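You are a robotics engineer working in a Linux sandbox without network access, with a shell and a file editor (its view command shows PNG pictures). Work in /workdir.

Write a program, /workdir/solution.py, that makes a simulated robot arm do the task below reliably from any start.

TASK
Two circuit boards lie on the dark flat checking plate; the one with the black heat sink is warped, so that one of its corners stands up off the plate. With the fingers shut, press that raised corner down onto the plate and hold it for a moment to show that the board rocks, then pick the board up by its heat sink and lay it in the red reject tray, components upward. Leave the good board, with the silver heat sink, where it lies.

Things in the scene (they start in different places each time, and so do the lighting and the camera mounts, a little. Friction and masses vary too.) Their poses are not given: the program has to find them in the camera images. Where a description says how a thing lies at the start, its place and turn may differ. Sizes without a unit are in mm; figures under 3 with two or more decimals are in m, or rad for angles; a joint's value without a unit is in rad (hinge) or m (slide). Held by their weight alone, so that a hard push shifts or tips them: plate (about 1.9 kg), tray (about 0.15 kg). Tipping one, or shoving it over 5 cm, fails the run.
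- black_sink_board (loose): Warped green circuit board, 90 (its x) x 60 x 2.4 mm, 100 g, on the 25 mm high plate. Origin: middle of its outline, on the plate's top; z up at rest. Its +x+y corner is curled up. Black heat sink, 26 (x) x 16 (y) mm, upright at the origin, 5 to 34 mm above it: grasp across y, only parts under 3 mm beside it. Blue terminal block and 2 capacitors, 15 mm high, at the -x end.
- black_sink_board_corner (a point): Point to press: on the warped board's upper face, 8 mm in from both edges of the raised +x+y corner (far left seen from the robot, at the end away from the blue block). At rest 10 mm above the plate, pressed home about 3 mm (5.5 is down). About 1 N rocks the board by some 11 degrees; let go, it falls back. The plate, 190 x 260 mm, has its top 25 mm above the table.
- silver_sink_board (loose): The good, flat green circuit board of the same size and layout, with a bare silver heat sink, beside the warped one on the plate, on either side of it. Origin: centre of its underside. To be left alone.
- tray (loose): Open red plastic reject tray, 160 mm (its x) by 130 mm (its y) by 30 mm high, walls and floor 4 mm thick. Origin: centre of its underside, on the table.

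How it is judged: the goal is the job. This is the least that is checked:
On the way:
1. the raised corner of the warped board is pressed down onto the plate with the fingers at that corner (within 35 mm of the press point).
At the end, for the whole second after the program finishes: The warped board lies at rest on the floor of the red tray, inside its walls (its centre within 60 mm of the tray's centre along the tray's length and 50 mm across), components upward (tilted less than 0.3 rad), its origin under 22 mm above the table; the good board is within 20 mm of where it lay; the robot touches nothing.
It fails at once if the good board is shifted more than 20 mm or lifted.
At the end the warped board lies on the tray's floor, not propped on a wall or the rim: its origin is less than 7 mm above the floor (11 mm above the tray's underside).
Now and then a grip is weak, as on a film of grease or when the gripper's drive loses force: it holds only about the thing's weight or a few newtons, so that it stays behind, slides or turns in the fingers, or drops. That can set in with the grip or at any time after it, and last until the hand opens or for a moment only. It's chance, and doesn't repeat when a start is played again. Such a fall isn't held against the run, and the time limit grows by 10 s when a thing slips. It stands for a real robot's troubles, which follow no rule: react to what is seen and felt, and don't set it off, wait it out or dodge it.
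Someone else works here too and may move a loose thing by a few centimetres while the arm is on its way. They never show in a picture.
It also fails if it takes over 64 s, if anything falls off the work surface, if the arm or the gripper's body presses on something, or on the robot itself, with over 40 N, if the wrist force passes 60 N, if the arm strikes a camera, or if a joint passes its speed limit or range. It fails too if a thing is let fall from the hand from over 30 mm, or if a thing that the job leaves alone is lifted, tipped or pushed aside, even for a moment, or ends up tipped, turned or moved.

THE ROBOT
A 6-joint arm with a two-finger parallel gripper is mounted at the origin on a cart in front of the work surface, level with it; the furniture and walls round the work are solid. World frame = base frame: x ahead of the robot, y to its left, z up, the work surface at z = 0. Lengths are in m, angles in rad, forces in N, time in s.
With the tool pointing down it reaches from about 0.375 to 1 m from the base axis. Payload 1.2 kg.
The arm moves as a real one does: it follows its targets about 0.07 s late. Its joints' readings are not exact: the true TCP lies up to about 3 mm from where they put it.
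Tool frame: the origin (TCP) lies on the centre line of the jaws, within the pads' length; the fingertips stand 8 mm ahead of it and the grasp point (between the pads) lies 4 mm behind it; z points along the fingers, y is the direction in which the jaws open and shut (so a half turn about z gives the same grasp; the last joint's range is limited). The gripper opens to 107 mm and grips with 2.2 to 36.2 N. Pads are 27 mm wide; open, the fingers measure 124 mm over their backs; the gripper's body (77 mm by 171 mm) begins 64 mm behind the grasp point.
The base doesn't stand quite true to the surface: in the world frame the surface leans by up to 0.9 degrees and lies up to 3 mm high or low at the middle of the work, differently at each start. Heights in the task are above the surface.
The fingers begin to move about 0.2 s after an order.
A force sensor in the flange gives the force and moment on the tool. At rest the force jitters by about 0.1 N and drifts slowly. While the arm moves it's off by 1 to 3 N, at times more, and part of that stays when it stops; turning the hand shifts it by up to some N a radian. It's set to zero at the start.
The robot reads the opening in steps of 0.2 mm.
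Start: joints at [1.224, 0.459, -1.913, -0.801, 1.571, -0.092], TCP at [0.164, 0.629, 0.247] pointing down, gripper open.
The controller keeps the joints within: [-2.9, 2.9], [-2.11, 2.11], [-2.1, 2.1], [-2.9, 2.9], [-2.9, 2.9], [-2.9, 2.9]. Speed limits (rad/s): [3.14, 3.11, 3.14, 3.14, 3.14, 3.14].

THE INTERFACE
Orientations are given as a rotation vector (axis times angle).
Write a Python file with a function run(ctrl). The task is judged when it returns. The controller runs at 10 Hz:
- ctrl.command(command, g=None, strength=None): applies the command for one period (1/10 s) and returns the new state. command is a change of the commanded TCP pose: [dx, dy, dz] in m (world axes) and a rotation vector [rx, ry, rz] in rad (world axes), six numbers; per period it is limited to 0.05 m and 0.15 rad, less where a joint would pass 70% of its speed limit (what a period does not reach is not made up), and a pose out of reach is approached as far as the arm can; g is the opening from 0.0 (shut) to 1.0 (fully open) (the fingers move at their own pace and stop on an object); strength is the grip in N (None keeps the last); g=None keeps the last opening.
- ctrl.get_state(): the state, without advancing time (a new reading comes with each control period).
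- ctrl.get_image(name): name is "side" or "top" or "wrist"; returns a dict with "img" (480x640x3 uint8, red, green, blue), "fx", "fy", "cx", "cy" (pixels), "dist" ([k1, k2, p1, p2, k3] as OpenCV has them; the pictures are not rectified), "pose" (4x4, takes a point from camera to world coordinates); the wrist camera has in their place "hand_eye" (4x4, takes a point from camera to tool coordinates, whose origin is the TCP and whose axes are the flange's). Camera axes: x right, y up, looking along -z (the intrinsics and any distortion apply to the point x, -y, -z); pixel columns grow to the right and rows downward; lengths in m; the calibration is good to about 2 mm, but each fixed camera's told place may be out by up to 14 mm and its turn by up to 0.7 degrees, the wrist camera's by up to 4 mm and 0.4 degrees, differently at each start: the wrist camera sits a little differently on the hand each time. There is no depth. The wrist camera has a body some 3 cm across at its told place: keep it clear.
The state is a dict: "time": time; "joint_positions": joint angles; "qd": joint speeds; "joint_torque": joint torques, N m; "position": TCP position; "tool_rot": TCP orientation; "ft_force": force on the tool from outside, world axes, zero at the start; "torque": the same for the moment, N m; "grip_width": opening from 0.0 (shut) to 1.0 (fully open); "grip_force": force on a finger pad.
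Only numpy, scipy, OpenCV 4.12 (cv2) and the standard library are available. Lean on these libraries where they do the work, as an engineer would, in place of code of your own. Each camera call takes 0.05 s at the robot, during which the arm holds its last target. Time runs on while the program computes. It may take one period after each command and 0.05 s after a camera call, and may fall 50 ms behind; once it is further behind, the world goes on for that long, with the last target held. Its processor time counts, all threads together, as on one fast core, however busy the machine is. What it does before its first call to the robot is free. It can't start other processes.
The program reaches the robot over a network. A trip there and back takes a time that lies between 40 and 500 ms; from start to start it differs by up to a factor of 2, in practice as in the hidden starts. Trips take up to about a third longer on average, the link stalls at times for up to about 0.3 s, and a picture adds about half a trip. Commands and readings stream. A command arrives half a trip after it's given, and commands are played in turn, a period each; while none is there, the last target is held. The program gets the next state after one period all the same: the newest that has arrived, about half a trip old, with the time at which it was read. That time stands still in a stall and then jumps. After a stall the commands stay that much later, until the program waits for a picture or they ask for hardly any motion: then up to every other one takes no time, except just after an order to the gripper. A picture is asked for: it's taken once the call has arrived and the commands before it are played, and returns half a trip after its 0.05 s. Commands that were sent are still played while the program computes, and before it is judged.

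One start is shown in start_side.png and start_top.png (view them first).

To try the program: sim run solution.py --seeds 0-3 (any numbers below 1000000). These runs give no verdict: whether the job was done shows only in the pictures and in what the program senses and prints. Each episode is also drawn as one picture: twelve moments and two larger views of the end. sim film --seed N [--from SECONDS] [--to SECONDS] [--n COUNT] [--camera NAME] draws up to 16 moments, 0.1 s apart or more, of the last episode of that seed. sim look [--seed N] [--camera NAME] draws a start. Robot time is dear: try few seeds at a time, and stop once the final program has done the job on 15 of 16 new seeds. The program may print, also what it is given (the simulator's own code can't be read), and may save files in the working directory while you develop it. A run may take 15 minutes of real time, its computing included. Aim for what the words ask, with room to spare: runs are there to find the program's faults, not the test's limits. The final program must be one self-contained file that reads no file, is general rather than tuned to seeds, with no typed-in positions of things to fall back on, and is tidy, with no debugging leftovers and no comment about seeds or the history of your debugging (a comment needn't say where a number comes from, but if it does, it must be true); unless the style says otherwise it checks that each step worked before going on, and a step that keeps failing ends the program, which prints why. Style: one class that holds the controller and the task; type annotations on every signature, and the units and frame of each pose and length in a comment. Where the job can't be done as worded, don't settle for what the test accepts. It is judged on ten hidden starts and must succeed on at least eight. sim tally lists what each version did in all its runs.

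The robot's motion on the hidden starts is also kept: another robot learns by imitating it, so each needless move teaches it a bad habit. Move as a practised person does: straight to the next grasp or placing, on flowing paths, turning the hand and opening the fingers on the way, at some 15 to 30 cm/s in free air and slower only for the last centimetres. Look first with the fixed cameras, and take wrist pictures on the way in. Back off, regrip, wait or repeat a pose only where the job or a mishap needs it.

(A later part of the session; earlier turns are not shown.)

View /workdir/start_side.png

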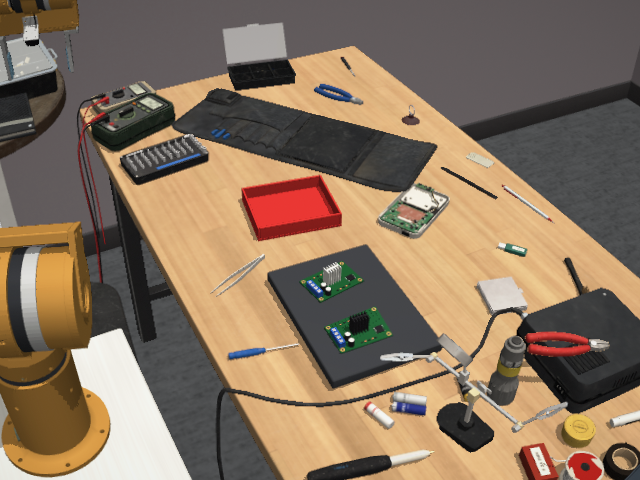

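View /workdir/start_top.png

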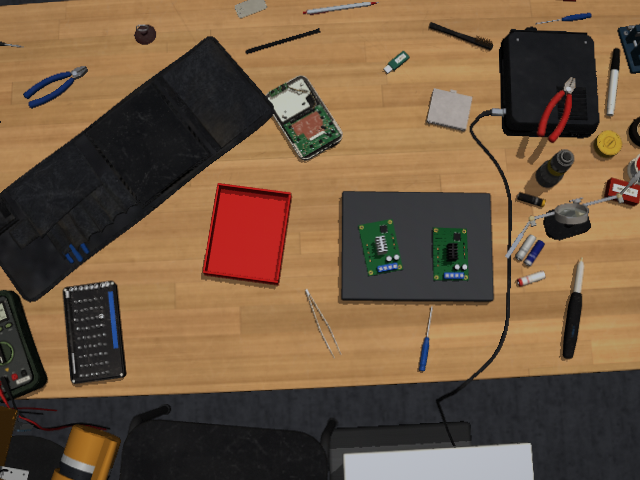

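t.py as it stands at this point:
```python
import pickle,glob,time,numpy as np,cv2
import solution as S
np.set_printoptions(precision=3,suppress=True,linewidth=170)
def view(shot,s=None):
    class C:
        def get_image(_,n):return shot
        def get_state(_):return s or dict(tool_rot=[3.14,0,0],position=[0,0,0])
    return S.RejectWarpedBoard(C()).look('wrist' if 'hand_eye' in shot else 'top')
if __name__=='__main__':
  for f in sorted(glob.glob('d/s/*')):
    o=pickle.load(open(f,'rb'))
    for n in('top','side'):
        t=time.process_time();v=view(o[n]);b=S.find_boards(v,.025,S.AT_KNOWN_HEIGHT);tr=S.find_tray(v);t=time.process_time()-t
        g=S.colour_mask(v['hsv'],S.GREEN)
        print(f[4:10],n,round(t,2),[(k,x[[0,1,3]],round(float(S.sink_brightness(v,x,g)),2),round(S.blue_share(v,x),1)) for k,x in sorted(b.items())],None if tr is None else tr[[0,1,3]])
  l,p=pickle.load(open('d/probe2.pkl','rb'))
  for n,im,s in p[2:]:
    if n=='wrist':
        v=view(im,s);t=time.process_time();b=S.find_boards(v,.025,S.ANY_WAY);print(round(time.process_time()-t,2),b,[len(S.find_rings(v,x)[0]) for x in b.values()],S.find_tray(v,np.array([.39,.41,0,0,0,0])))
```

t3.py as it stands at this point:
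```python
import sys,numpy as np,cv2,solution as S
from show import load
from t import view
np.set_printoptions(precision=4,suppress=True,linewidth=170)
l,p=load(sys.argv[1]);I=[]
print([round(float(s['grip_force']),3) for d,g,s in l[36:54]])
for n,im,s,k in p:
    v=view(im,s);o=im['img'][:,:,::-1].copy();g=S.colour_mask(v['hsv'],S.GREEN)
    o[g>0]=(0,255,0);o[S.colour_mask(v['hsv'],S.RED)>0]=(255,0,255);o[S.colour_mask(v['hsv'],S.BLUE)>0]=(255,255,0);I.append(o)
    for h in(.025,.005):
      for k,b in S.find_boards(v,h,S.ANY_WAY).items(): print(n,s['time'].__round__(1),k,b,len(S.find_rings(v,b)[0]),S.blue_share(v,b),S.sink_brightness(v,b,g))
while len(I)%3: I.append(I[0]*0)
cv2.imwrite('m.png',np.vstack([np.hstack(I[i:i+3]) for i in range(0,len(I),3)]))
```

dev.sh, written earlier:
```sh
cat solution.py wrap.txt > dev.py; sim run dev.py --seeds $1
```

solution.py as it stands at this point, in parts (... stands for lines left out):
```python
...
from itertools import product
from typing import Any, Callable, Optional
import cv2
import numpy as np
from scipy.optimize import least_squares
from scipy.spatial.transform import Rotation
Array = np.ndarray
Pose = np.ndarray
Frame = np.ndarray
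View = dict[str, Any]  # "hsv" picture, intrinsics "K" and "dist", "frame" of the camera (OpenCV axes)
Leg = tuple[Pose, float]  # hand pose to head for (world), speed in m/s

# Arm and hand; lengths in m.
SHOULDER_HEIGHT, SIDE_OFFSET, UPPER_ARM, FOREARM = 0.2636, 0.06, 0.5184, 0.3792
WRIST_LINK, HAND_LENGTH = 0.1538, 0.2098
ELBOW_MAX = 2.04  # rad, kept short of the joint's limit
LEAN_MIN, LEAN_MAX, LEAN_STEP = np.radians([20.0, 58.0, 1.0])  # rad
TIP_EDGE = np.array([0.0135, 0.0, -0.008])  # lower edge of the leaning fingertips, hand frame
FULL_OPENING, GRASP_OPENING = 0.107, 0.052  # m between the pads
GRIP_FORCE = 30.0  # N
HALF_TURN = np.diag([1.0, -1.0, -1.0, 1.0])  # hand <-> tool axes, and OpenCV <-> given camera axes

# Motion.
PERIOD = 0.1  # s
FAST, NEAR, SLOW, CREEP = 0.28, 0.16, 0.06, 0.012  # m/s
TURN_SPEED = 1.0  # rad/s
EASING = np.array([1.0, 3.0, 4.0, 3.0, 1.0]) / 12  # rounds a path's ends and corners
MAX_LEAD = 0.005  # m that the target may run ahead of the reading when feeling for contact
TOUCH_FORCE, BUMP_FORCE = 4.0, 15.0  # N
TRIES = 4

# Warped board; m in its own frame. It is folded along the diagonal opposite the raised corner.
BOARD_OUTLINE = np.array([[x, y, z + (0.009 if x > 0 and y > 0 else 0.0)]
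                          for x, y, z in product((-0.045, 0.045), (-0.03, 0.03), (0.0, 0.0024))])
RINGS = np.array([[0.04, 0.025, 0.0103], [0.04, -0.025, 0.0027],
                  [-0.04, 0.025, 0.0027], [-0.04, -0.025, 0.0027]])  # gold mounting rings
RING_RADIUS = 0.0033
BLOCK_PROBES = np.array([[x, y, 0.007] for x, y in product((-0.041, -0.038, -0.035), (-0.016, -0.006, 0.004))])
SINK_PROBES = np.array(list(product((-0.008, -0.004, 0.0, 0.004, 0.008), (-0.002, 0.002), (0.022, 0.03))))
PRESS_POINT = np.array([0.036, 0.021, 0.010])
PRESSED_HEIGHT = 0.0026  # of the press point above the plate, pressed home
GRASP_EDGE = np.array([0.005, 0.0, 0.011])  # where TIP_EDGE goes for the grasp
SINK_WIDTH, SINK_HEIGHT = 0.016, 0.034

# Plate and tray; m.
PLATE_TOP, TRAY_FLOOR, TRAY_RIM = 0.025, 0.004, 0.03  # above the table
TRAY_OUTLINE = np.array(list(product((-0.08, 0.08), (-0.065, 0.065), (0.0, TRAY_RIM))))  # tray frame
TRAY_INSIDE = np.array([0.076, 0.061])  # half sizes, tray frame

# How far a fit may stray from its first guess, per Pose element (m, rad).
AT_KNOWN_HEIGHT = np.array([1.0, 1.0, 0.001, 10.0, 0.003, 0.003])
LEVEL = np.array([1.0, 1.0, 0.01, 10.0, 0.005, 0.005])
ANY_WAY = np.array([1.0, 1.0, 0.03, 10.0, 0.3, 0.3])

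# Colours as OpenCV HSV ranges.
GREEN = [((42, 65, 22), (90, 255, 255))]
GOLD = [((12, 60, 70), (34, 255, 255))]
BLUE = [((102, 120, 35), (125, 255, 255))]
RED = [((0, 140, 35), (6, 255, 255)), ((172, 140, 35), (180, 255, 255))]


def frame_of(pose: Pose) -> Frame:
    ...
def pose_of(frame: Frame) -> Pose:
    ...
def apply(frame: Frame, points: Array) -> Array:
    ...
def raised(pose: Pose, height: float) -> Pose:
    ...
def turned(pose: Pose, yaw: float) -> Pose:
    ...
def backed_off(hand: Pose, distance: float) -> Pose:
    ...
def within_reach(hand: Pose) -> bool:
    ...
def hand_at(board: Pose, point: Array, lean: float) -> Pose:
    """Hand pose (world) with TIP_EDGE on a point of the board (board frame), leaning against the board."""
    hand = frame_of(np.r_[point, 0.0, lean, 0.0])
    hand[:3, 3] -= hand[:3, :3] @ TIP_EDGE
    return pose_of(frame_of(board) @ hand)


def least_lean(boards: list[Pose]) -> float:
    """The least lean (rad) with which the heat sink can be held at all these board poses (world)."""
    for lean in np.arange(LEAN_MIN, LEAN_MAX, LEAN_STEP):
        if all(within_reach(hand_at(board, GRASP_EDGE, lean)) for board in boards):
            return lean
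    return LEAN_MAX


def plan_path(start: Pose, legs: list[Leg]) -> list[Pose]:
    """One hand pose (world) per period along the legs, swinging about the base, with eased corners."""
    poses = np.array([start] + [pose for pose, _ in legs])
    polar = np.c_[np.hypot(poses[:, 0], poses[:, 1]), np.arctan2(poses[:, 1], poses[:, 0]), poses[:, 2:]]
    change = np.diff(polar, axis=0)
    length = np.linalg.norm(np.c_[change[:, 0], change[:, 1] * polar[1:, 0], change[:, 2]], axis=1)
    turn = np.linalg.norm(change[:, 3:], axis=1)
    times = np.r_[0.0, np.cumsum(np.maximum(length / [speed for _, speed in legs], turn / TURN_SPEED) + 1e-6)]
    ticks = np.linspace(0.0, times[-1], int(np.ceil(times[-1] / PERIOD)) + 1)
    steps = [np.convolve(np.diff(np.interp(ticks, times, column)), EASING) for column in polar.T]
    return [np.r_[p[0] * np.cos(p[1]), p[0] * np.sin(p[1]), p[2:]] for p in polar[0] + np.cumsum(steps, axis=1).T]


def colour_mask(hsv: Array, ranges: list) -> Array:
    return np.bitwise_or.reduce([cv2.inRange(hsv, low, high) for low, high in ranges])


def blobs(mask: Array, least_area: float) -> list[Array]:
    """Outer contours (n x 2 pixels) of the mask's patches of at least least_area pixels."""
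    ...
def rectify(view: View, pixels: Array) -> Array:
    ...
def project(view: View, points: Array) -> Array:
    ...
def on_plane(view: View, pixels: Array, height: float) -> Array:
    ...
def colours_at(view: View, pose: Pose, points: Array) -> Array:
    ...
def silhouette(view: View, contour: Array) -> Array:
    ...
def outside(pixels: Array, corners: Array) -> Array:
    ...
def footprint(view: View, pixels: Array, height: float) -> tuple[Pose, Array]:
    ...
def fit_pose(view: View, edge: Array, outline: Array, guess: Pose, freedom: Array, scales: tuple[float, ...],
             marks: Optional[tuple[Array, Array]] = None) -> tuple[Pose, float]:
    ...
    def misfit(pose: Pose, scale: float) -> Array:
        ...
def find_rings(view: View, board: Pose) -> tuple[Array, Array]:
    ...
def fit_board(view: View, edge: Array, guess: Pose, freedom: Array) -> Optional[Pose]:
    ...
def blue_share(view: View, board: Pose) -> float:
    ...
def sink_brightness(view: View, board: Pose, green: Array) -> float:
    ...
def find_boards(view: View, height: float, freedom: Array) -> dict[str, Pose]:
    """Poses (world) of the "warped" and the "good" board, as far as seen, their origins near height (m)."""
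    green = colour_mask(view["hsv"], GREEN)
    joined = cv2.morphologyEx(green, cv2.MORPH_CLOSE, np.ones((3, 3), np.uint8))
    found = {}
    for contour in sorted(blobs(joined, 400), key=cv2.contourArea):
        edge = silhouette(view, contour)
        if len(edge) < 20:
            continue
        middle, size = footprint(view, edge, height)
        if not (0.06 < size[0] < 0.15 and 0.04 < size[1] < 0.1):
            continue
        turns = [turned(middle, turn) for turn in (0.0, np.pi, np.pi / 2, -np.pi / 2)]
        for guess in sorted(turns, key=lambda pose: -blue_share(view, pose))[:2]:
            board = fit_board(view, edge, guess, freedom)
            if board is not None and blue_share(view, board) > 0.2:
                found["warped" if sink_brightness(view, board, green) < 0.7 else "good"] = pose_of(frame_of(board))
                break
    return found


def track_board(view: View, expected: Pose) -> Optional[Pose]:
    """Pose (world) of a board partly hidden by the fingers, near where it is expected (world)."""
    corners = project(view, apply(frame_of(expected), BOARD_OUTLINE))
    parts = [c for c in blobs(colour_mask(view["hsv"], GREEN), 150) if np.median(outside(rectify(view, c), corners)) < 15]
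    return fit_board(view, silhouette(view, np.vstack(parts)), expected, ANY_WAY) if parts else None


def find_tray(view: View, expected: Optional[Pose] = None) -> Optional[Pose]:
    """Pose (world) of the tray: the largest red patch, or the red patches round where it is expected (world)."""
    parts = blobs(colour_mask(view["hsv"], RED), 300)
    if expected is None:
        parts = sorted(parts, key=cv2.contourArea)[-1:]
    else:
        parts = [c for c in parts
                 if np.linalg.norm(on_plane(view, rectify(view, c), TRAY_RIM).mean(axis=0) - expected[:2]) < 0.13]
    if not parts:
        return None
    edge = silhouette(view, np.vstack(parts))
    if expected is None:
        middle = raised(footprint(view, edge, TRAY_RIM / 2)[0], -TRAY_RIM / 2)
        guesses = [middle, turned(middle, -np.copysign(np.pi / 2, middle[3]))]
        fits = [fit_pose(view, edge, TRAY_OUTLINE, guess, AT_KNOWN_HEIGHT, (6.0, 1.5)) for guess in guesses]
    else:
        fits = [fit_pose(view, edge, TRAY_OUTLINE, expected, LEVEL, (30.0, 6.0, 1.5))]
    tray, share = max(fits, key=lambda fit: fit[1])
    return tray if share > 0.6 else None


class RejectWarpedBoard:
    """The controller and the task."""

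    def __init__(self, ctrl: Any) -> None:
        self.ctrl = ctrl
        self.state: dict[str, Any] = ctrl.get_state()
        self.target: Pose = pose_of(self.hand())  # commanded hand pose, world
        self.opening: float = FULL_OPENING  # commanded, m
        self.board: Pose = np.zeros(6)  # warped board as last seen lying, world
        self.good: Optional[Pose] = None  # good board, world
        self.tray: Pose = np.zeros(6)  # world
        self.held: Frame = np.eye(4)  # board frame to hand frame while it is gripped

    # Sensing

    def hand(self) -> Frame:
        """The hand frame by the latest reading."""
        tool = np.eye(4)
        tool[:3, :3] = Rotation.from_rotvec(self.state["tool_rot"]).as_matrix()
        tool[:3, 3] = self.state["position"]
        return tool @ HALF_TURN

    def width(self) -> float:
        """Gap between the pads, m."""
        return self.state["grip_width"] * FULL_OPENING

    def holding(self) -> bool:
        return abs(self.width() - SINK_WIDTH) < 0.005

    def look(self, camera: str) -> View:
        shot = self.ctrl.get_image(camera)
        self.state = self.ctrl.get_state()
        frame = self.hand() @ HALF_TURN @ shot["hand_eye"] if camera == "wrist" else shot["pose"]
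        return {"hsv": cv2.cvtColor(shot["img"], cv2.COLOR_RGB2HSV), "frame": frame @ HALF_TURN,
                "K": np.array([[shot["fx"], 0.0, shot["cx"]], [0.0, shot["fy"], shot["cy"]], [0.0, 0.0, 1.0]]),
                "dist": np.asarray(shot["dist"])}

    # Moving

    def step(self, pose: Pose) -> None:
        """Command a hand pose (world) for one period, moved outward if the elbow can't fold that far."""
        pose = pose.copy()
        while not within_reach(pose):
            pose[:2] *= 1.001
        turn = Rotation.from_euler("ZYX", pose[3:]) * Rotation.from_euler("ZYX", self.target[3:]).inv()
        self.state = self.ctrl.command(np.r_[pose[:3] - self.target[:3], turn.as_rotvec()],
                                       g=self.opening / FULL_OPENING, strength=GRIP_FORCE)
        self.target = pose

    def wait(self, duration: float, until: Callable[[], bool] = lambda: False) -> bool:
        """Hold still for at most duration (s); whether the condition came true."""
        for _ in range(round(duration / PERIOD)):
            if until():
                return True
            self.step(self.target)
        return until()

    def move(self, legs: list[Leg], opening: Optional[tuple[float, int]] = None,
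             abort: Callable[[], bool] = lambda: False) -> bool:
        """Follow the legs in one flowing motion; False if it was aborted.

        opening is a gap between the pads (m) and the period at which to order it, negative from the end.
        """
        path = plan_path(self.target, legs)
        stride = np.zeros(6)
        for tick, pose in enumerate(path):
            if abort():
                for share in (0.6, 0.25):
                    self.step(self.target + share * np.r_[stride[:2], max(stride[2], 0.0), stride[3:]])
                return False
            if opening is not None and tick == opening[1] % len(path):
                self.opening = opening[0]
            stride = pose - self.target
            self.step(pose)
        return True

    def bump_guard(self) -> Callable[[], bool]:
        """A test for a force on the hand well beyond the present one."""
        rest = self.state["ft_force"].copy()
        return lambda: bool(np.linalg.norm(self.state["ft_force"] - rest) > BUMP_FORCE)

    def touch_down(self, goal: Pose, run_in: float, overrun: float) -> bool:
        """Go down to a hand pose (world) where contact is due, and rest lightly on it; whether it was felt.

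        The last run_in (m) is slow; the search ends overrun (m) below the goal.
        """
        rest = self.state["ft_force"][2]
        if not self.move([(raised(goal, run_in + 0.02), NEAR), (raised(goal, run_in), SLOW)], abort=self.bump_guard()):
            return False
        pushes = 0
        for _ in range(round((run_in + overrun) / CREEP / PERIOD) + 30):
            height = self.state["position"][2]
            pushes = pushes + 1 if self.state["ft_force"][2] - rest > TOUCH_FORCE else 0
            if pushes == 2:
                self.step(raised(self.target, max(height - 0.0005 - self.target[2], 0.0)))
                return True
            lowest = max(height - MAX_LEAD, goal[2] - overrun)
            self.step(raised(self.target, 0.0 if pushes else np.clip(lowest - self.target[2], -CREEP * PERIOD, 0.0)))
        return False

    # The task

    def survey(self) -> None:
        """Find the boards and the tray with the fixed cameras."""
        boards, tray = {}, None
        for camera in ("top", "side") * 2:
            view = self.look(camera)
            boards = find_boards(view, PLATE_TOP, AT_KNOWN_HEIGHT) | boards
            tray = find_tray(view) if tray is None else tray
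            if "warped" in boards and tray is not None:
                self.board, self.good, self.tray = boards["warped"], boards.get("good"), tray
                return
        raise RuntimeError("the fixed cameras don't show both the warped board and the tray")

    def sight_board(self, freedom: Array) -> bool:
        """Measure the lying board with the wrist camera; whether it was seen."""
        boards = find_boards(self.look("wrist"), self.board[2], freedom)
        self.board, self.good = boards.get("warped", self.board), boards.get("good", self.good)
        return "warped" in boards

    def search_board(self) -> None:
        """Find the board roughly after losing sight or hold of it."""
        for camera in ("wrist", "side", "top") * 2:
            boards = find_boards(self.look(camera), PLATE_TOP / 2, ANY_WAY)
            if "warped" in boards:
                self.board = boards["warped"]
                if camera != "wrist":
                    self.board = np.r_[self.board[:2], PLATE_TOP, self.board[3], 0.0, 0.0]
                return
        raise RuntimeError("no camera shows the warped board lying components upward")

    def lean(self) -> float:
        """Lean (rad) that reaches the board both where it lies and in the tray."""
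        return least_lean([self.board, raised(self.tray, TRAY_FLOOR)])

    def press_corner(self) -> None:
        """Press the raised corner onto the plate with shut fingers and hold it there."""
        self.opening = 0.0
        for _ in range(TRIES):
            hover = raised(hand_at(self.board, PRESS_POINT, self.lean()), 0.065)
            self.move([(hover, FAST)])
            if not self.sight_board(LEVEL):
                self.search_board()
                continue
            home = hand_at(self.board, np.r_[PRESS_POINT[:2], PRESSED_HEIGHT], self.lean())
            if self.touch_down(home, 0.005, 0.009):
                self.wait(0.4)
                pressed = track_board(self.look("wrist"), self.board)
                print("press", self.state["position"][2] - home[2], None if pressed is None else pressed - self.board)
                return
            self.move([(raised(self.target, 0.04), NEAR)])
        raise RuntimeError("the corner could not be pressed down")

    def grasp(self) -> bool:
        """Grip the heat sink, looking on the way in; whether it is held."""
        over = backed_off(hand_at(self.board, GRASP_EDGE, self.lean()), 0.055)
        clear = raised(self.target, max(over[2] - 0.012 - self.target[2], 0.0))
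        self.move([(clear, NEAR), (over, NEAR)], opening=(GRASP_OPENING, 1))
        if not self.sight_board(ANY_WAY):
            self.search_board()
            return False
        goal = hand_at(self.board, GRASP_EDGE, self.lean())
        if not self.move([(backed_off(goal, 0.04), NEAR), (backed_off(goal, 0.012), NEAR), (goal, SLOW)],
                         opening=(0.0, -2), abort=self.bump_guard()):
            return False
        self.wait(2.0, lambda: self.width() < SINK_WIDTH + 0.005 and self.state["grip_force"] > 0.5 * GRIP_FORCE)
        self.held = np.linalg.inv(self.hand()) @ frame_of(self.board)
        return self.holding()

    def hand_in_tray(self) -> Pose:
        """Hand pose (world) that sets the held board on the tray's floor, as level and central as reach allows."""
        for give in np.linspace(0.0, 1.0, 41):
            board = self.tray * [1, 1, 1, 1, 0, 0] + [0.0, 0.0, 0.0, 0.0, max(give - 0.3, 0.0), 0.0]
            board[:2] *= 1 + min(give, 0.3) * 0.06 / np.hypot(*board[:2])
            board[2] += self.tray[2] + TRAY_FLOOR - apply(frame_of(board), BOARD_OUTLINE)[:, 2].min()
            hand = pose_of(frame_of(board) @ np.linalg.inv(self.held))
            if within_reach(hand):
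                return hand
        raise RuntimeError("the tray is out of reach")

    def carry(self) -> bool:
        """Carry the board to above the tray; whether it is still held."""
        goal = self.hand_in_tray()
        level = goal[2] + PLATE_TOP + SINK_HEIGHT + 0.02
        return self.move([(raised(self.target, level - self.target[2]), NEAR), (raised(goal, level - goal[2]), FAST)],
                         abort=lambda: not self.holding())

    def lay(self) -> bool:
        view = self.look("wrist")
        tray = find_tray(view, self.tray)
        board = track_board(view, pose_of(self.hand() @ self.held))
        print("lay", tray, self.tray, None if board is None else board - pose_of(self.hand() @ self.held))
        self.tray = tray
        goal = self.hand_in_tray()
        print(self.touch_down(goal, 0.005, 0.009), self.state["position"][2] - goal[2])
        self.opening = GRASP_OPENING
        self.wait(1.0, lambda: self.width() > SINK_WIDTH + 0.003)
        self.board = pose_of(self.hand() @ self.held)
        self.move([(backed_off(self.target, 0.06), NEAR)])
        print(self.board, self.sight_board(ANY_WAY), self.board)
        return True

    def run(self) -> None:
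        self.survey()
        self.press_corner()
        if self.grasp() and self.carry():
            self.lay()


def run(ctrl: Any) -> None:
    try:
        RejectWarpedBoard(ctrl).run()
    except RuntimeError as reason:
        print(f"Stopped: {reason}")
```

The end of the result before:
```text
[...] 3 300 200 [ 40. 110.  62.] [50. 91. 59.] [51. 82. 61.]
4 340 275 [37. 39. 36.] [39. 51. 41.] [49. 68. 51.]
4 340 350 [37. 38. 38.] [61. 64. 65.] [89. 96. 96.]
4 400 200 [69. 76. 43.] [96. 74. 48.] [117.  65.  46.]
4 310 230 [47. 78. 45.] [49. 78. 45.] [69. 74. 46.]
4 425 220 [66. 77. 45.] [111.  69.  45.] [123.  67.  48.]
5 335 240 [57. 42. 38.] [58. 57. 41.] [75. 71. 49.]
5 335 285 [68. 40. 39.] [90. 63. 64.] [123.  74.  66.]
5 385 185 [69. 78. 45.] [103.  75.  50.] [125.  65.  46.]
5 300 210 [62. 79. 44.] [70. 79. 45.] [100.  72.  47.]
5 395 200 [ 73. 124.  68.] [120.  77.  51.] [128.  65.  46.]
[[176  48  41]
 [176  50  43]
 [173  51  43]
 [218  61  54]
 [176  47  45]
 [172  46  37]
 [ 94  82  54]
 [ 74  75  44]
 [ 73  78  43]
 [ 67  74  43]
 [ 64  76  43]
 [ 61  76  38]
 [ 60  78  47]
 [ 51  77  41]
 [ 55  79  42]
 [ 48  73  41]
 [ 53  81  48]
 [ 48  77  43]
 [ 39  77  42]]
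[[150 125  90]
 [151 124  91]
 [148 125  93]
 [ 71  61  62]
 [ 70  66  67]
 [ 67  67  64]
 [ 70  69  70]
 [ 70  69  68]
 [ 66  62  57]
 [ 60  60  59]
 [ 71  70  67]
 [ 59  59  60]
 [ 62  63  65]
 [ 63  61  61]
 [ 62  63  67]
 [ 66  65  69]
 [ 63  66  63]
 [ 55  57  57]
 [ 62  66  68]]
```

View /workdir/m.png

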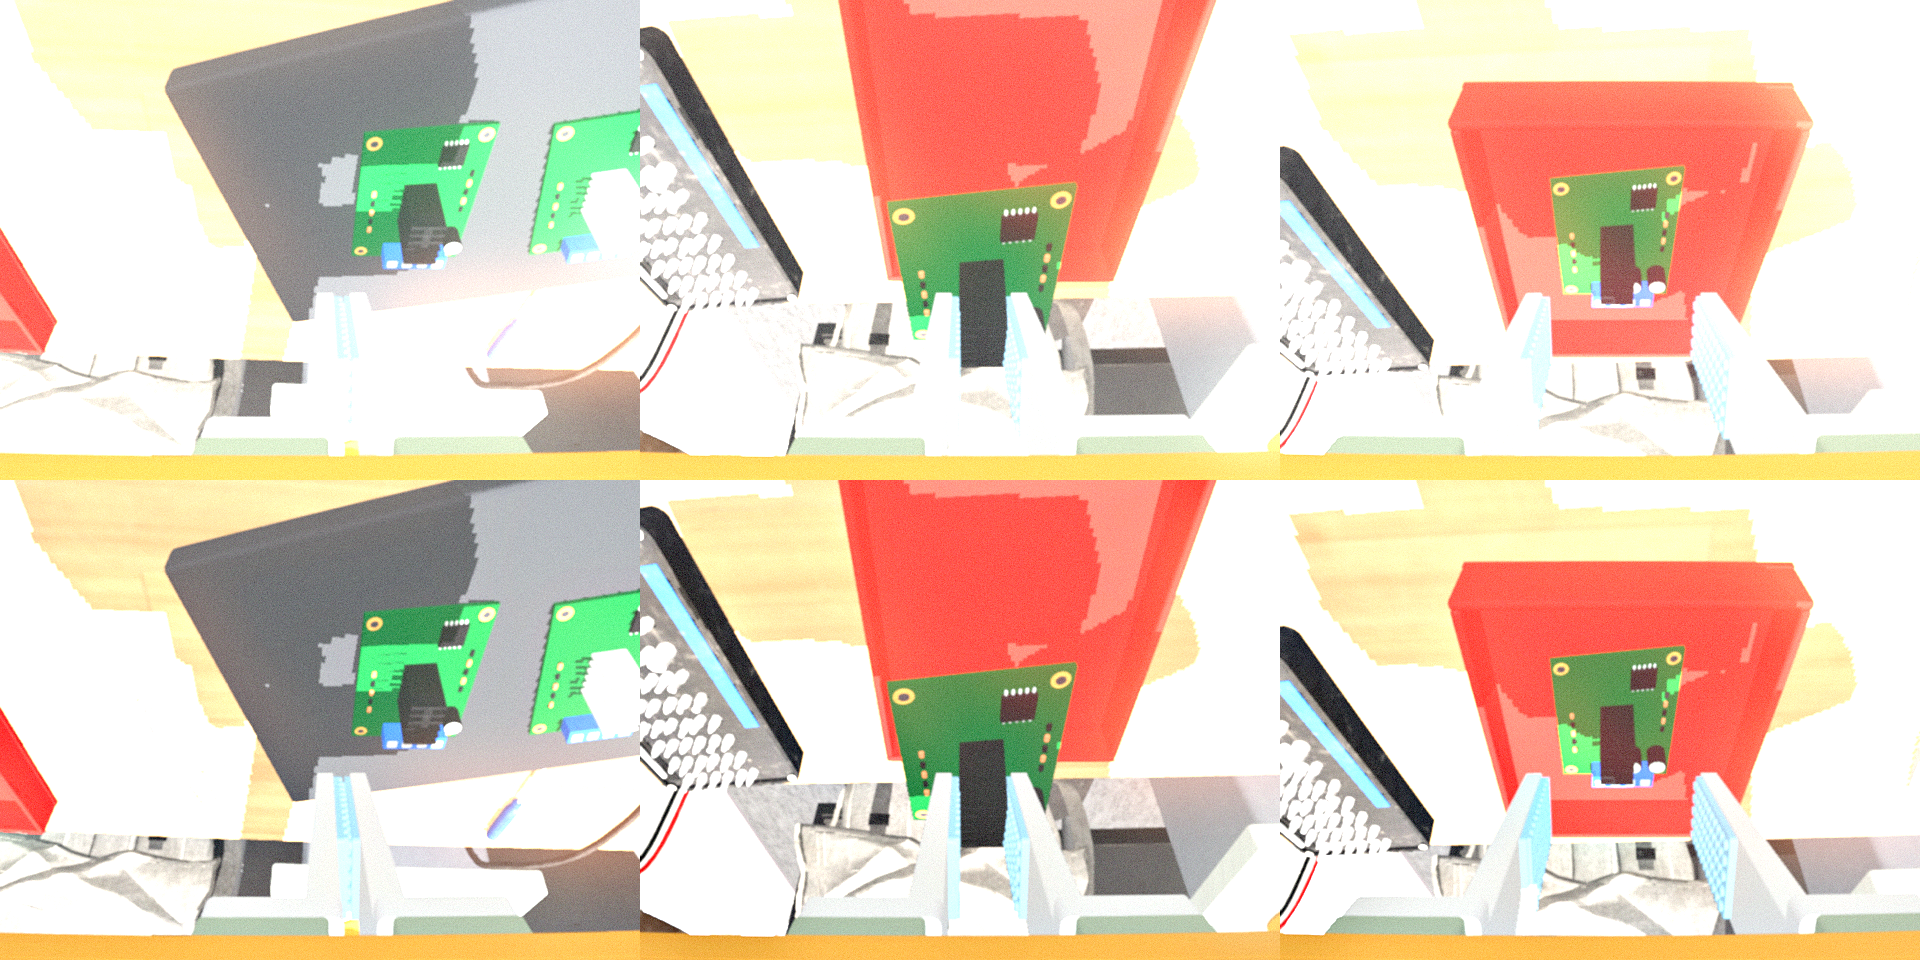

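```bash
cd /workdir; python - <<'E'
s=open('solution.py').read()
def rep(a,b):
    global s
    assert a in s,a
    s=s.replace(a,b)
rep("ELBOW_MAX = 2.04","ELBOW_MAX = 2.075")
rep("LEAN_MIN, LEAN_MAX, LEAN_STEP = np.radians([20.0, 58.0, 1.0])  # rad","LEAN_MIN, LEAN_MAX, LEAN_STEP = np.radians([28.0, 58.0, 1.0])  # rad\nPRESS_LEAN = np.radians(40.0)  # rad; up to this the gripper's body stays well above the heat sinks in the press")
rep("0.107, 0.052","0.107, 0.044")
rep("0.28, 0.16, 0.06, 0.012","0.28, 0.16, 0.06, 0.005")
rep("MAX_LEAD = 0.005","MAX_LEAD = 0.0025")
rep("TOUCH_FORCE, BUMP_FORCE = 4.0, 15.0","TOUCH_FORCE, BUMP_FORCE = 4.5, 15.0")
rep("TRIES = 4","TRIES = 5")
rep("product((-0.041, -0.038, -0.035), (-0.016, -0.006, 0.004))])","product((-0.04, -0.036), np.linspace(-0.018, 0.013, 12))])")
rep("PRESS_POINT = np.array([0.036, 0.021, 0.010])","PRESS_POINT = np.array([0.037, 0.022, 0.010])\nROCKED = np.array([0.0, 0.0, 0.0, 0.0, 0.106, -0.16])  # rad added to the Pose with the corner down")
rep("GREEN = [((42, 65, 22), (90, 255, 255))]","GREEN = [((34, 80, 22), (90, 255, 255))]")
rep("blue_share(view, board) > 0.2","blue_share(view, board) > 0.1")
rep("green) < 0.7","green) < 1.0")
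rep('''def colour_mask(''','''def without_glare(picture: Array) -> Array:
    """The RGB picture in HSV, less the glow that bright areas spill on their surroundings."""
    glow = cv2.GaussianBlur(cv2.resize(picture, None, fx=0.125, fy=0.125, interpolation=cv2.INTER_AREA), (0, 0), 3)
    clean = cv2.addWeighted(cv2.GaussianBlur(picture, (3, 3), 0.6), 1.0, cv2.resize(glow, picture.shape[1::-1]), -0.12, 0)
    return cv2.cvtColor(clean, cv2.COLOR_RGB2HSV)


def colour_mask(''')
a=s.index("def least_lean");b=s.index("def plan_path")
s=s[:a]+'''def least_lean(board: Pose, point: Array) -> float:
    """The least lean (rad) that reaches a point (board frame) of the board at this pose (world)."""
    leans = np.arange(LEAN_MIN, LEAN_MAX, LEAN_STEP)
    return next((lean for lean in leans if within_reach(hand_at(board, point, lean))), LEAN_MAX)


'''+s[b:]
a=s.index("def track_board");b=s.index("def find_tray")
s=s[:a]+'''def track_board(view: View, expected: Pose) -> Optional[Pose]:
    """Pose (world) of a board partly hidden by the fingers, near where it is expected (world)."""
    corners = project(view, apply(frame_of(expected), BOARD_OUTLINE))
    parts = [c for c in blobs(colour_mask(view["hsv"], GREEN), 150) if np.median(outside(rectify(view, c), corners)) < 15]
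    return fit_board(view, silhouette(view, np.vstack(parts)), expected, NEARBY) if parts else None


'''+s[b:]
rep("ANY_WAY = np","NEARBY = np.array([0.005, 0.005, 0.005, 0.05, 0.1, 0.05])\nANY_WAY = np")
a=s.index("class Reject")
s=s[:a]+'''class RejectWarpedBoard:
    """The controller and the task."""

    def __init__(self, ctrl: Any) -> None:
        self.ctrl = ctrl
        self.state: dict[str, Any] = ctrl.get_state()
        self.target: Pose = pose_of(self.hand())  # commanded hand pose, world
        self.opening: float = FULL_OPENING  # commanded gap between the pads, m
        self.height_error: float = 0.0  # m to add to the wrist camera's heights, learnt by touch
        self.board: Pose = np.zeros(6)  # warped board where it was last known to lie, world
        self.good: Optional[Pose] = None  # good board, world
        self.tray: Pose = np.zeros(6)  # world
        self.held: Frame = np.eye(4)  # board frame to hand frame while it is gripped

    # Sensing

    def hand(self) -> Frame:
        """The hand frame by the latest reading."""
        tool = np.eye(4)
        tool[:3, :3] = Rotation.from_rotvec(self.state["tool_rot"]).as_matrix()
        tool[:3, 3] = self.state["position"]
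        return tool @ HALF_TURN

    def width(self) -> float:
        """Gap between the pads, m."""
        return self.state["grip_width"] * FULL_OPENING

    def holding(self) -> bool:
        return abs(self.width() - SINK_WIDTH) < 0.005

    def look(self, camera: str) -> View:
        shot = self.ctrl.get_image(camera)
        self.state = self.ctrl.get_state()
        if camera == "wrist":
            frame = self.hand() @ HALF_TURN @ shot["hand_eye"]
            frame[2, 3] += self.height_error
        else:
            frame = shot["pose"]
        return {"hsv": without_glare(shot["img"]), "frame": frame @ HALF_TURN, "dist": np.asarray(shot["dist"]),
                "K": np.array([[shot["fx"], 0.0, shot["cx"]], [0.0, shot["fy"], shot["cy"]], [0.0, 0.0, 1.0]])}

    def survey(self) -> None:
        """Find the boards and the tray with the fixed cameras."""
        boards, tray = {}, None
        for camera in ("top", "side") * 2:
            view = self.look(camera)
            boards = find_boards(view, PLATE_TOP, AT_KNOWN_HEIGHT) | boards
            tray = find_tray(view) if tray is None else tray
            if "warped" in boards and tray is not None:
                self.board, self.good, self.tray = boards["warped"], boards.get("good"), tray
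                return
        raise RuntimeError("the fixed cameras don't show both the warped board and the tray")

    def sight_board(self, view: View, freedom: Array) -> bool:
        """Measure the lying board in a wrist picture; whether it was seen."""
        boards = find_boards(view, self.board[2], freedom)
        if "warped" in boards:
            self.board, self.good = boards["warped"], boards.get("good", self.good)
        return "warped" in boards

    def search_board(self) -> None:
        """Find the board roughly with the fixed cameras after losing sight or hold of it."""
        for camera in ("side", "top") * 2:
            board = find_boards(self.look(camera), PLATE_TOP / 2, ANY_TILT).get("warped")
            if board is not None:
                self.board = np.r_[board[:2], PLATE_TOP, board[3], 0.0, 0.0]
                return
        raise RuntimeError("no camera shows the warped board lying components upward")

    def in_tray(self) -> bool:
        """Whether the board lies flat on the tray's floor, within the walls."""
        board = np.linalg.inv(frame_of(self.tray)) @ frame_of(self.board)
        inside = np.all(np.abs(apply(board, BOARD_OUTLINE)[:, :2]) < TRAY_INSIDE + 0.003)
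        return bool(inside and board[2, 3] < TRAY_FLOOR + 0.005 and board[2, 2] > np.cos(0.15))

    # Moving

    def step(self, pose: Pose) -> None:
        """Command a hand pose (world) for one period, moved outward if the elbow can't fold that far."""
        pose = pose.copy()
        while not within_reach(pose):
            pose[:2] *= 1.001
        turn = Rotation.from_euler("ZYX", pose[3:]) * Rotation.from_euler("ZYX", self.target[3:]).inv()
        self.state = self.ctrl.command(np.r_[pose[:3] - self.target[:3], turn.as_rotvec()],
                                       g=self.opening / FULL_OPENING, strength=GRIP_FORCE)
        self.target = pose

    def wait(self, duration: float, until: Callable[[], bool] = lambda: False) -> bool:
        """Hold still for at most duration (s); whether the condition came true."""
        for _ in range(round(duration / PERIOD)):
            if until():
                return True
            self.step(self.target)
        return until()

    def move(self, legs: list[Leg], opening: Optional[tuple[float, int]] = None,
             abort: Callable[[], bool] = lambda: False) -> bool:
        """Follow the legs in one flowing motion; False if it was aborted.

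        opening is a gap between the pads (m) and the period at which to order it, negative from the end.
        """
        path = plan_path(self.target, legs)
        stride = np.zeros(6)
        for tick, pose in enumerate(path):
            if abort():
                stride[2] = max(stride[2], 0.0)
                for share in (0.6, 0.25):
                    self.step(self.target + share * stride)
                return False
            if opening is not None and tick == opening[1] % len(path):
                self.opening = opening[0]
            stride = pose - self.target
            self.step(pose)
        return True

    def bump_guard(self) -> Callable[[], bool]:
        """A test for a force on the hand well beyond the present one."""
        rest = self.state["ft_force"].copy()
        return lambda: bool(np.linalg.norm(self.state["ft_force"] - rest) > BUMP_FORCE)

    def touch_down(self, goal: Pose, run_in: float, abort: Callable[[], bool] = lambda: False) -> bool:
        """From rest, go down to a hand pose (world) where contact is due and stay lightly on it.

        The contact is felt for from run_in (m) above the goal; returns whether it was found.
        """
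        rest, sag, bumped = self.state["ft_force"][2], self.state["position"][2] - self.target[2], self.bump_guard()
        start = raised(goal, run_in - sag)
        if not self.move([(raised(goal, 0.04), NEAR), (raised(start, 0.012), NEAR), (start, SLOW)],
                         abort=lambda: bumped() or abort()):
            return False
        pushes = 0
        for tick in range(round(FEEL_TIME / PERIOD)):
            height = self.state["position"][2] - sag
            pushes = pushes + 1 if self.state["ft_force"][2] - rest > TOUCH_FORCE else 0
            if pushes:
                self.step(raised(self.target, max(height - 0.0002 - self.target[2], 0.0)))
            elif abort() or height < goal[2] - FEEL_DEPTH:
                break
            else:
                ahead = tick > 2 and height - self.target[2] > MAX_LEAD
                self.step(raised(self.target, 0.0 if ahead else -CREEP * PERIOD))
            if pushes == 2:
                return True
        return False

    # The task

    def grasp_lean(self) -> float:
        """Lean (rad) that reaches the heat sink both where the board lies and in the tray."""
        return max(least_lean(board, GRASP_EDGE) for board in (self.board, raised(self.tray, TRAY_FLOOR)))

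    def hand_on_corner(self) -> Pose:
        """Hand pose (world) with the corner pressed home."""
        point = np.r_[PRESS_POINT, PRESSED_HEIGHT]
        return hand_at(self.board, point, max(least_lean(self.board, point), min(self.grasp_lean(), PRESS_LEAN)))

    def corner_is_down(self) -> bool:
        """Whether the wrist camera shows the board rocked over, its corner under the fingertips."""
        board = track_board(self.look("wrist"), self.board + ROCKED)
        if board is None:
            return False
        rocked = (board - self.board) @ ROCKED / (ROCKED @ ROCKED)
        miss = apply(self.hand(), TIP_EDGE)[:2] - apply(frame_of(board), np.r_[PRESS_POINT, 0.01])[:2]
        print("DBG press", rocked, miss, board - self.board)
        return bool(rocked > 0.6 and np.linalg.norm(miss) < 0.02)

    def press_corner(self) -> None:
        """Press the raised corner onto the plate with shut fingers and hold it there."""
        self.opening = 0.0
        legs = []
        for _ in range(TRIES):
            self.move(legs + [(raised(self.hand_on_corner(), 0.07), FAST)])
            legs = []
            if not self.sight_board(self.look("wrist"), LEVEL):
                self.search_board()
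                continue
            home = self.hand_on_corner()
            if self.touch_down(home, 0.004):
                self.wait(PRESS_HOLD)
                if self.corner_is_down():
                    self.height_error = self.state["position"][2] - home[2]
                    self.board = raised(self.board, self.height_error)
                    print("DBG zerr", self.height_error, np.degrees(home[4]))
                    return
            print("The corner did not go down; looking again.")
            legs = [(raised(self.target, 0.04), NEAR)]
        raise RuntimeError("the corner could not be pressed down")

    def look_over_sink(self) -> None:
        """Bring the opened fingers over the heat sink, and measure the board from there."""
        for _ in range(TRIES):
            lean = max(self.grasp_lean(), min(self.target[4], LEAN_MAX) - abs(self.board[4]))
            over = backed_off(hand_at(self.board, GRASP_EDGE, lean), 0.045 / np.cos(lean))
            rise = over[2] - self.target[2]
            if rise > 0.012:
                via = raised(self.target, rise - 0.012)
            else:
                via = raised(over, max(-rise, 0.0))
            self.move([(via, NEAR), (over, NEAR)], opening=(GRASP_OPENING, 1))
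            view = self.look("wrist")
            if self.sight_board(view, ANY_WAY):
                if np.linalg.norm(self.board[:2] - self.tray[:2]) < 0.1:
                    tray = find_tray(view, self.tray)
                    self.tray = self.tray if tray is None else tray
                print("DBG over", self.board, self.tray, np.degrees(lean))
                return
            self.search_board()
        raise RuntimeError("the wrist camera can't make out the warped board")

    def grasp(self) -> bool:
        """Come in along the fingers and grip the heat sink; whether it is firmly held."""
        goal = hand_at(self.board, GRASP_EDGE, self.grasp_lean())
        if not within_reach(goal):
            raise RuntimeError("the heat sink is out of reach")
        if not self.move([(backed_off(goal, 0.04), NEAR), (backed_off(goal, 0.012), NEAR), (goal, SLOW)],
                         opening=(0.0, -3), abort=self.bump_guard()):
            return False
        self.wait(2.0, lambda: self.width() < SINK_WIDTH + 0.005)
        firm = self.wait(0.5, lambda: self.state["grip_force"] > GRIP_FORCE / 2)
        self.held = np.linalg.inv(self.hand()) @ frame_of(self.board)
        return firm and self.holding()

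    def hand_in_tray(self) -> Pose:
        """Hand pose (world) that sets the held board on the tray's floor, as central and level as reach allows."""
        outward = self.tray[:2] / np.linalg.norm(self.tray[:2])
        for tilt, shift in product(sorted(np.arange(-0.6, 0.6, 0.03), key=abs), np.linspace(0.0, 0.018, 4)):
            board = np.r_[self.tray[:2] + shift * outward, 0.0, self.tray[3], tilt, 0.0]
            board[2] = self.tray[2] + TRAY_FLOOR - apply(frame_of(board), BOARD_OUTLINE)[:, 2].min()
            hand = pose_of(frame_of(board) @ np.linalg.inv(self.held))
            if hand[4] <= LEAN_MAX + LEAN_STEP and within_reach(hand):
                return hand
        raise RuntimeError("the tray is out of reach")

    def hand_over_tray(self) -> Pose:
        """Hand pose (world) clear of the rim from which the wrist camera sees the tray round the held board."""
        return raised(backed_off(self.hand_in_tray(), 0.03), 0.032)

    def carry(self) -> bool:
        """Lift the board and carry it over the tray, no higher than it has to go; whether it is still held."""
        over = self.hand_over_tray()
        hang = self.target[2] - self.board[2]
        passes_good = self.good is None or (self.good[1] - self.board[1] + 0.03) * (self.tray[1] - self.good[1]) > 0
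        level = max(hang + PLATE_TOP + (SINK_HEIGHT + 0.024 if passes_good else 0.04), self.target[2] + 0.035)
        lifted = np.r_[self.target[:2], level, self.target[3], over[4:]]
        legs = [(lifted, NEAR), (over, FAST)]
        if passes_good:
            legs[1:] = [(raised(over, max(level - over[2], 0.0)), FAST), (over, NEAR)]
        return self.move(legs, abort=lambda: not self.holding())

    def lay(self) -> bool:
        """Set the board on the tray's floor and let go; False if it was lost before."""
        for _ in range(TRIES):
            view = self.look("wrist")
            if not self.holding():
                return False
            board = track_board(view, pose_of(self.hand() @ self.held))
            print("DBG held", None if board is None else board - pose_of(self.hand() @ self.held))
            if board is not None:
                self.held = np.linalg.inv(self.hand()) @ frame_of(board)
            tray = find_tray(view, self.tray)
            print("DBG tray", tray, self.tray)
            if tray is None:
                tray = find_tray(self.look("side"))
                self.tray = self.tray if tray is None else tray
            else:
                self.tray = tray
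                if self.touch_down(self.hand_in_tray(), 0.003, abort=lambda: not self.holding()):
                    print("DBG floor", self.state["position"][2] - self.hand_in_tray()[2])
                    self.board = pose_of(self.hand() @ self.held) * [1, 1, 1, 1, 0, 0]
                    self.opening = GRASP_OPENING
                    self.wait(1.5, lambda: self.width() > SINK_WIDTH + 0.002)
                    return True
                if not self.holding():
                    return False
            print("The tray's floor was not found; looking again.")
            self.move([(self.hand_over_tray(), NEAR)])
        raise RuntimeError("the board could not be set down in the tray")

    def run(self) -> None:
        self.survey()
        self.press_corner()
        self.look_over_sink()
        for _ in range(TRIES):
            if not self.grasp():
                print("No firm grip on the heat sink; gripping again.")
                self.opening = GRASP_OPENING
                self.wait(1.0, lambda: self.width() > SINK_WIDTH + 0.002)
            elif not (self.carry() and self.lay()):
                print("The board slipped from the fingers; finding it again.")
                self.opening = GRASP_OPENING
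                self.wait(0.2)
                if not self.sight_board(self.look("wrist"), ANY_WAY):
                    self.search_board()
            self.look_over_sink()
            if self.in_tray():
                print("The warped board lies in the reject tray.")
                return
        raise RuntimeError("the board is still not lying in the tray")


def run(ctrl: Any) -> None:
    try:
        RejectWarpedBoard(ctrl).run()
    except RuntimeError as reason:
        print(f"Stopped: {reason}.")
'''
rep("PRESS_POINT = np.array([0.037, 0.022, 0.010])","PRESS_POINT = np.array([0.037, 0.022])")
rep("TRIES = 5","FEEL_DEPTH, FEEL_TIME = 0.009, 8.0  # m past the expected contact, and s, after which feeling is given up\nPRESS_HOLD = 0.4  # s, before the picture that checks the press\nTRIES = 5")
rep("ANY_WAY = np","ANY_TILT = np.array([1.0, 1.0, 0.005, 10.0, 0.2, 0.2])\nANY_WAY = np")
open('solution.py','w').write(s)
E
OMP_NUM_THREADS=1 python t.py | sed 's/array//g' | awk '/None/ || !/warped/ || !/good/'; python t3.py 959fc7; sh dev.sh 2-5
```

```text
cb23a1 side 0.06 [('warped', ([ 0.506,  0.056, -0.16 ]), 0.4, 0.5)] [0.413 0.401 0.158]
0.05 {'good': ([ 0.511, -0.01 ,  0.026,  0.266,  0.087, -0.094]), 'warped': ([0.499, 0.083, 0.028, 0.064, 0.01 , 0.001])} [3, 3] None
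0.02 {'good': ([0.499, 0.083, 0.028, 0.063, 0.009, 0.004])} [3] None
0.05 {} [] [ 0.326  0.454 -0.118 -0.033 -0.002 -0.003]
0.02 {'warped': ([ 0.499,  0.083,  0.028,  0.064,  0.008, -0.001])} [3] [ 0.363  0.422 -0.057 -0.041 -0.001  0.001]
0.02 {'warped': ([0.499, 0.083, 0.027, 0.062, 0.011, 0.001])} [3] [ 0.342  0.443 -0.106 -0.041 -0.007  0.007]
0.03 {'warped': ([0.498, 0.081, 0.029, 0.064, 0.001, 0.002])} [3] [ 0.398  0.395 -0.    -0.04   0.     0.   ]
0.03 {'warped': ([0.502, 0.082, 0.027, 0.066, 0.003, 0.001])} [4] None
0.0 {} [] [ 0.398  0.396 -0.001 -0.035  0.007 -0.001]
[0.0, 0.0, 0.0, 0.003, 0.006, 0.171, 0.195, 0.192, 0.196, 0.197, 0.214, 0.828, 5.568, 10.007, 14.063, 16.291, 11.352, 3.305]
top 0.2 good [ 0.4989  0.0062  0.0246  0.2789 -0.0041 -0.1585] 0 0.5 1.716554345300119
top 0.2 warped [ 0.484   0.0994  0.0399  0.0601  0.0614 -0.0311] 0 0.4583333333333333 0.2779320374521166
top 0.2 good [ 0.4995  0.0057  0.022   0.2817 -0.0279 -0.1793] 0 0.4583333333333333 1.4818241789545492
top 0.2 warped [ 0.4844  0.0992  0.0375  0.0601  0.0512 -0.0381] 0 0.4166666666666667 0.28801247404364416
wrist 3.2 warped [0.4998 0.0824 0.0272 0.0623 0.0104 0.0004] 3 0.4583333333333333 0.5148815303307163
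wrist 3.2 warped [0.4998 0.0824 0.0272 0.0623 0.0104 0.0004] 3 0.4583333333333333 0.5148815303307163
wrist 7.7 warped [ 0.5008  0.0789  0.0272  0.0012  0.0108 -0.0003] 3 0.4166666666666667 0.498094820037843
wrist 7.7 good [ 0.5109 -0.0114  0.0251  0.2572  0.099  -0.1145] 3 0.375 1.7537294757197215
wrist 7.7 warped [ 0.5008  0.0789  0.0272  0.0012  0.0108 -0.0003] 3 0.4166666666666667 0.498094820037843
wrist 7.7 good [ 0.5109 -0.0114  0.0251  0.2572  0.099  -0.1145] 3 0.375 1.7537294757197215
wrist 15.1 warped [ 0.3942  0.4     0.0034 -0.0406  0.0298  0.0047] 2 0.3333333333333333 0.7047101333205191
wrist 15.1 warped [ 0.3942  0.4     0.0034 -0.0406  0.0298  0.0047] 2 0.3333333333333333 0.7047101333205191
seed 2: ran (18.96 s, 0.08 s of it while the program computed)
  peaks (forces smoothed over 0.04 s; joint_speed as a share of its limit): {'wrist_N': 19.48, 'joint_speed': 0.19}; upsets: ['tray was moved 19 mm at 2.2 s']
  printed:
    DBG press 0.925354784956899 [ 0.0003 -0.0019] [ 0.0001  0.0007 -0.001   0.0022  0.0807 -0.1596]
    DBG zerr -0.002305966238749492 33.73255220847982
    DBG over [ 0.5229  0.0083  0.0227  0.2807 -0.0093  0.0058] [ 0.4035  0.3444  0.0001 -0.1807  0.     -0.0001] 34.00000000000001
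    DBG held [-0.0015 -0.0005 -0.0016 -0.0093 -0.0028  0.0037]
    DBG tray [ 0.4078  0.3309 -0.0024 -0.1818 -0.0024  0.0071] [ 0.4035  0.3444  0.0001 -0.1807  0.     -0.0001]
    DBG floor 0.0013064989572680423
    DBG over [ 0.4069  0.3304  0.002  -0.1824  0.0039  0.0124] [ 0.4068  0.3302 -0.0024 -0.181   0.0021  0.0058] 36.000000000000014
    The warped board lies in the reject tray.
    log 72e55c
seed 3: ran (19.19 s, 0.08 s of it while the program computed)
  peaks (forces smoothed over 0.04 s; joint_speed as a share of its limit): {'wrist_N': 19.12, 'joint_speed': 0.17}; upsets: ['tray was moved 25 mm at 1.4 s']
  printed:
    DBG press 0.9045811161872437 [ 0.0017 -0.0007] [-0.0006 -0.0017 -0.0042  0.0342  0.0345 -0.1854]
    DBG zerr -0.0023300753752316244 33.40166480427732
    DBG over [ 0.4963 -0.0323  0.0217  0.1116 -0.0152  0.0008] [ 0.3823  0.3713 -0.0005 -0.1321 -0.0003  0.0003] 34.00000000000001
    DBG held [-0.0012 -0.0002 -0.0013 -0.0063  0.0028  0.0111]
    DBG tray [ 0.3737  0.4043 -0.0053 -0.1352 -0.0044 -0.0005] [ 0.3823  0.3713 -0.0005 -0.1321 -0.0003  0.0003]
    DBG floor 0.0003723455264527699
    DBG over [ 0.3727  0.4042 -0.0018 -0.1395 -0.0045  0.0215] [ 0.3733  0.4039 -0.0053 -0.1408 -0.0073  0.0045] 33.734911929842326
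    The warped board lies in the reject tray.
    log 6c6fd3
seed 4: ran (17.37 s, 0.25 s of it while the program computed)
  peaks (forces smoothed over 0.04 s; joint_speed as a share of its limit): {'wrist_N': 17.83, 'joint_speed': 0.18}
  printed:
    DBG press 0.9292212730191693 [ 0.001 -0.001] [-0.0009 -0.0015 -0.0034  0.031   0.0437 -0.185 ]
    DBG zerr 0.0016311313363133462 37.2907381016226
    DBG over [ 0.4865  0.0017  0.028  -0.3049  0.0091 -0.0029] [ 0.3867  0.352  -0.001  -0.1653 -0.0005  0.0007] 37.000000000000014
    DBG held [-0.0027  0.0003 -0.0022 -0.0063  0.0048  0.0086]
    DBG tray [ 0.3977  0.349   0.0005 -0.1558  0.0101 -0.0044] [ 0.3867  0.352  -0.001  -0.1653 -0.0005  0.0007]
    DBG floor 0.00029554375913527775
    DBG over [ 0.3967  0.3489  0.0034 -0.1509  0.0169  0.0105] [ 0.3969  0.3486  0.0006 -0.1565  0.0131 -0.0032] 36.619828273003364
    The warped board lies in the reject tray.
    log b886f5
seed 5: ran (18.55 s, 0.18 s of it while the program computed)
  peaks (forces smoothed over 0.04 s; joint_speed as a share of its limit): {'wrist_N': 15.18, 'joint_speed': 0.15}
  printed:
    DBG press 0.9256314026842184 [-0.0001 -0.0013] [-0.0002  0.0007 -0.0005 -0.0055  0.1056 -0.1432]
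    DBG zerr 0.00147799759800539 28.03294166347405
    DBG over [ 0.5747 -0.0177  0.0209 -0.1993  0.0005  0.0003] [ 0.4133  0.3749 -0.0012 -0.1895 -0.0006  0.0005] 28.0
    DBG held [-0.0013 -0.0007 -0.0015 -0.0091  0.0025  0.0161]
    DBG tray [ 0.4176  0.3752 -0.0014 -0.1861  0.001   0.0059] [ 0.4133  0.3749 -0.0012 -0.1895 -0.0006  0.0005]
    DBG floor 0.0008535851138679745
    DBG over [ 0.417   0.3754  0.0025 -0.1786  0.0128  0.0164] [ 0.417   0.375  -0.0007 -0.1854  0.0038  0.0063] 28.0
    The warped board lies in the reject tray.
    log 94e49f
seed 2 drawn, picture: /workdir/pics/film_27_2.png
seed 3 drawn, picture: /workdir/pics/film_27_3.png
seed 4 drawn, picture: /workdir/pics/film_27_4.png
seed 5 drawn, picture: /workdir/pics/film_27_5.png
4 run
```

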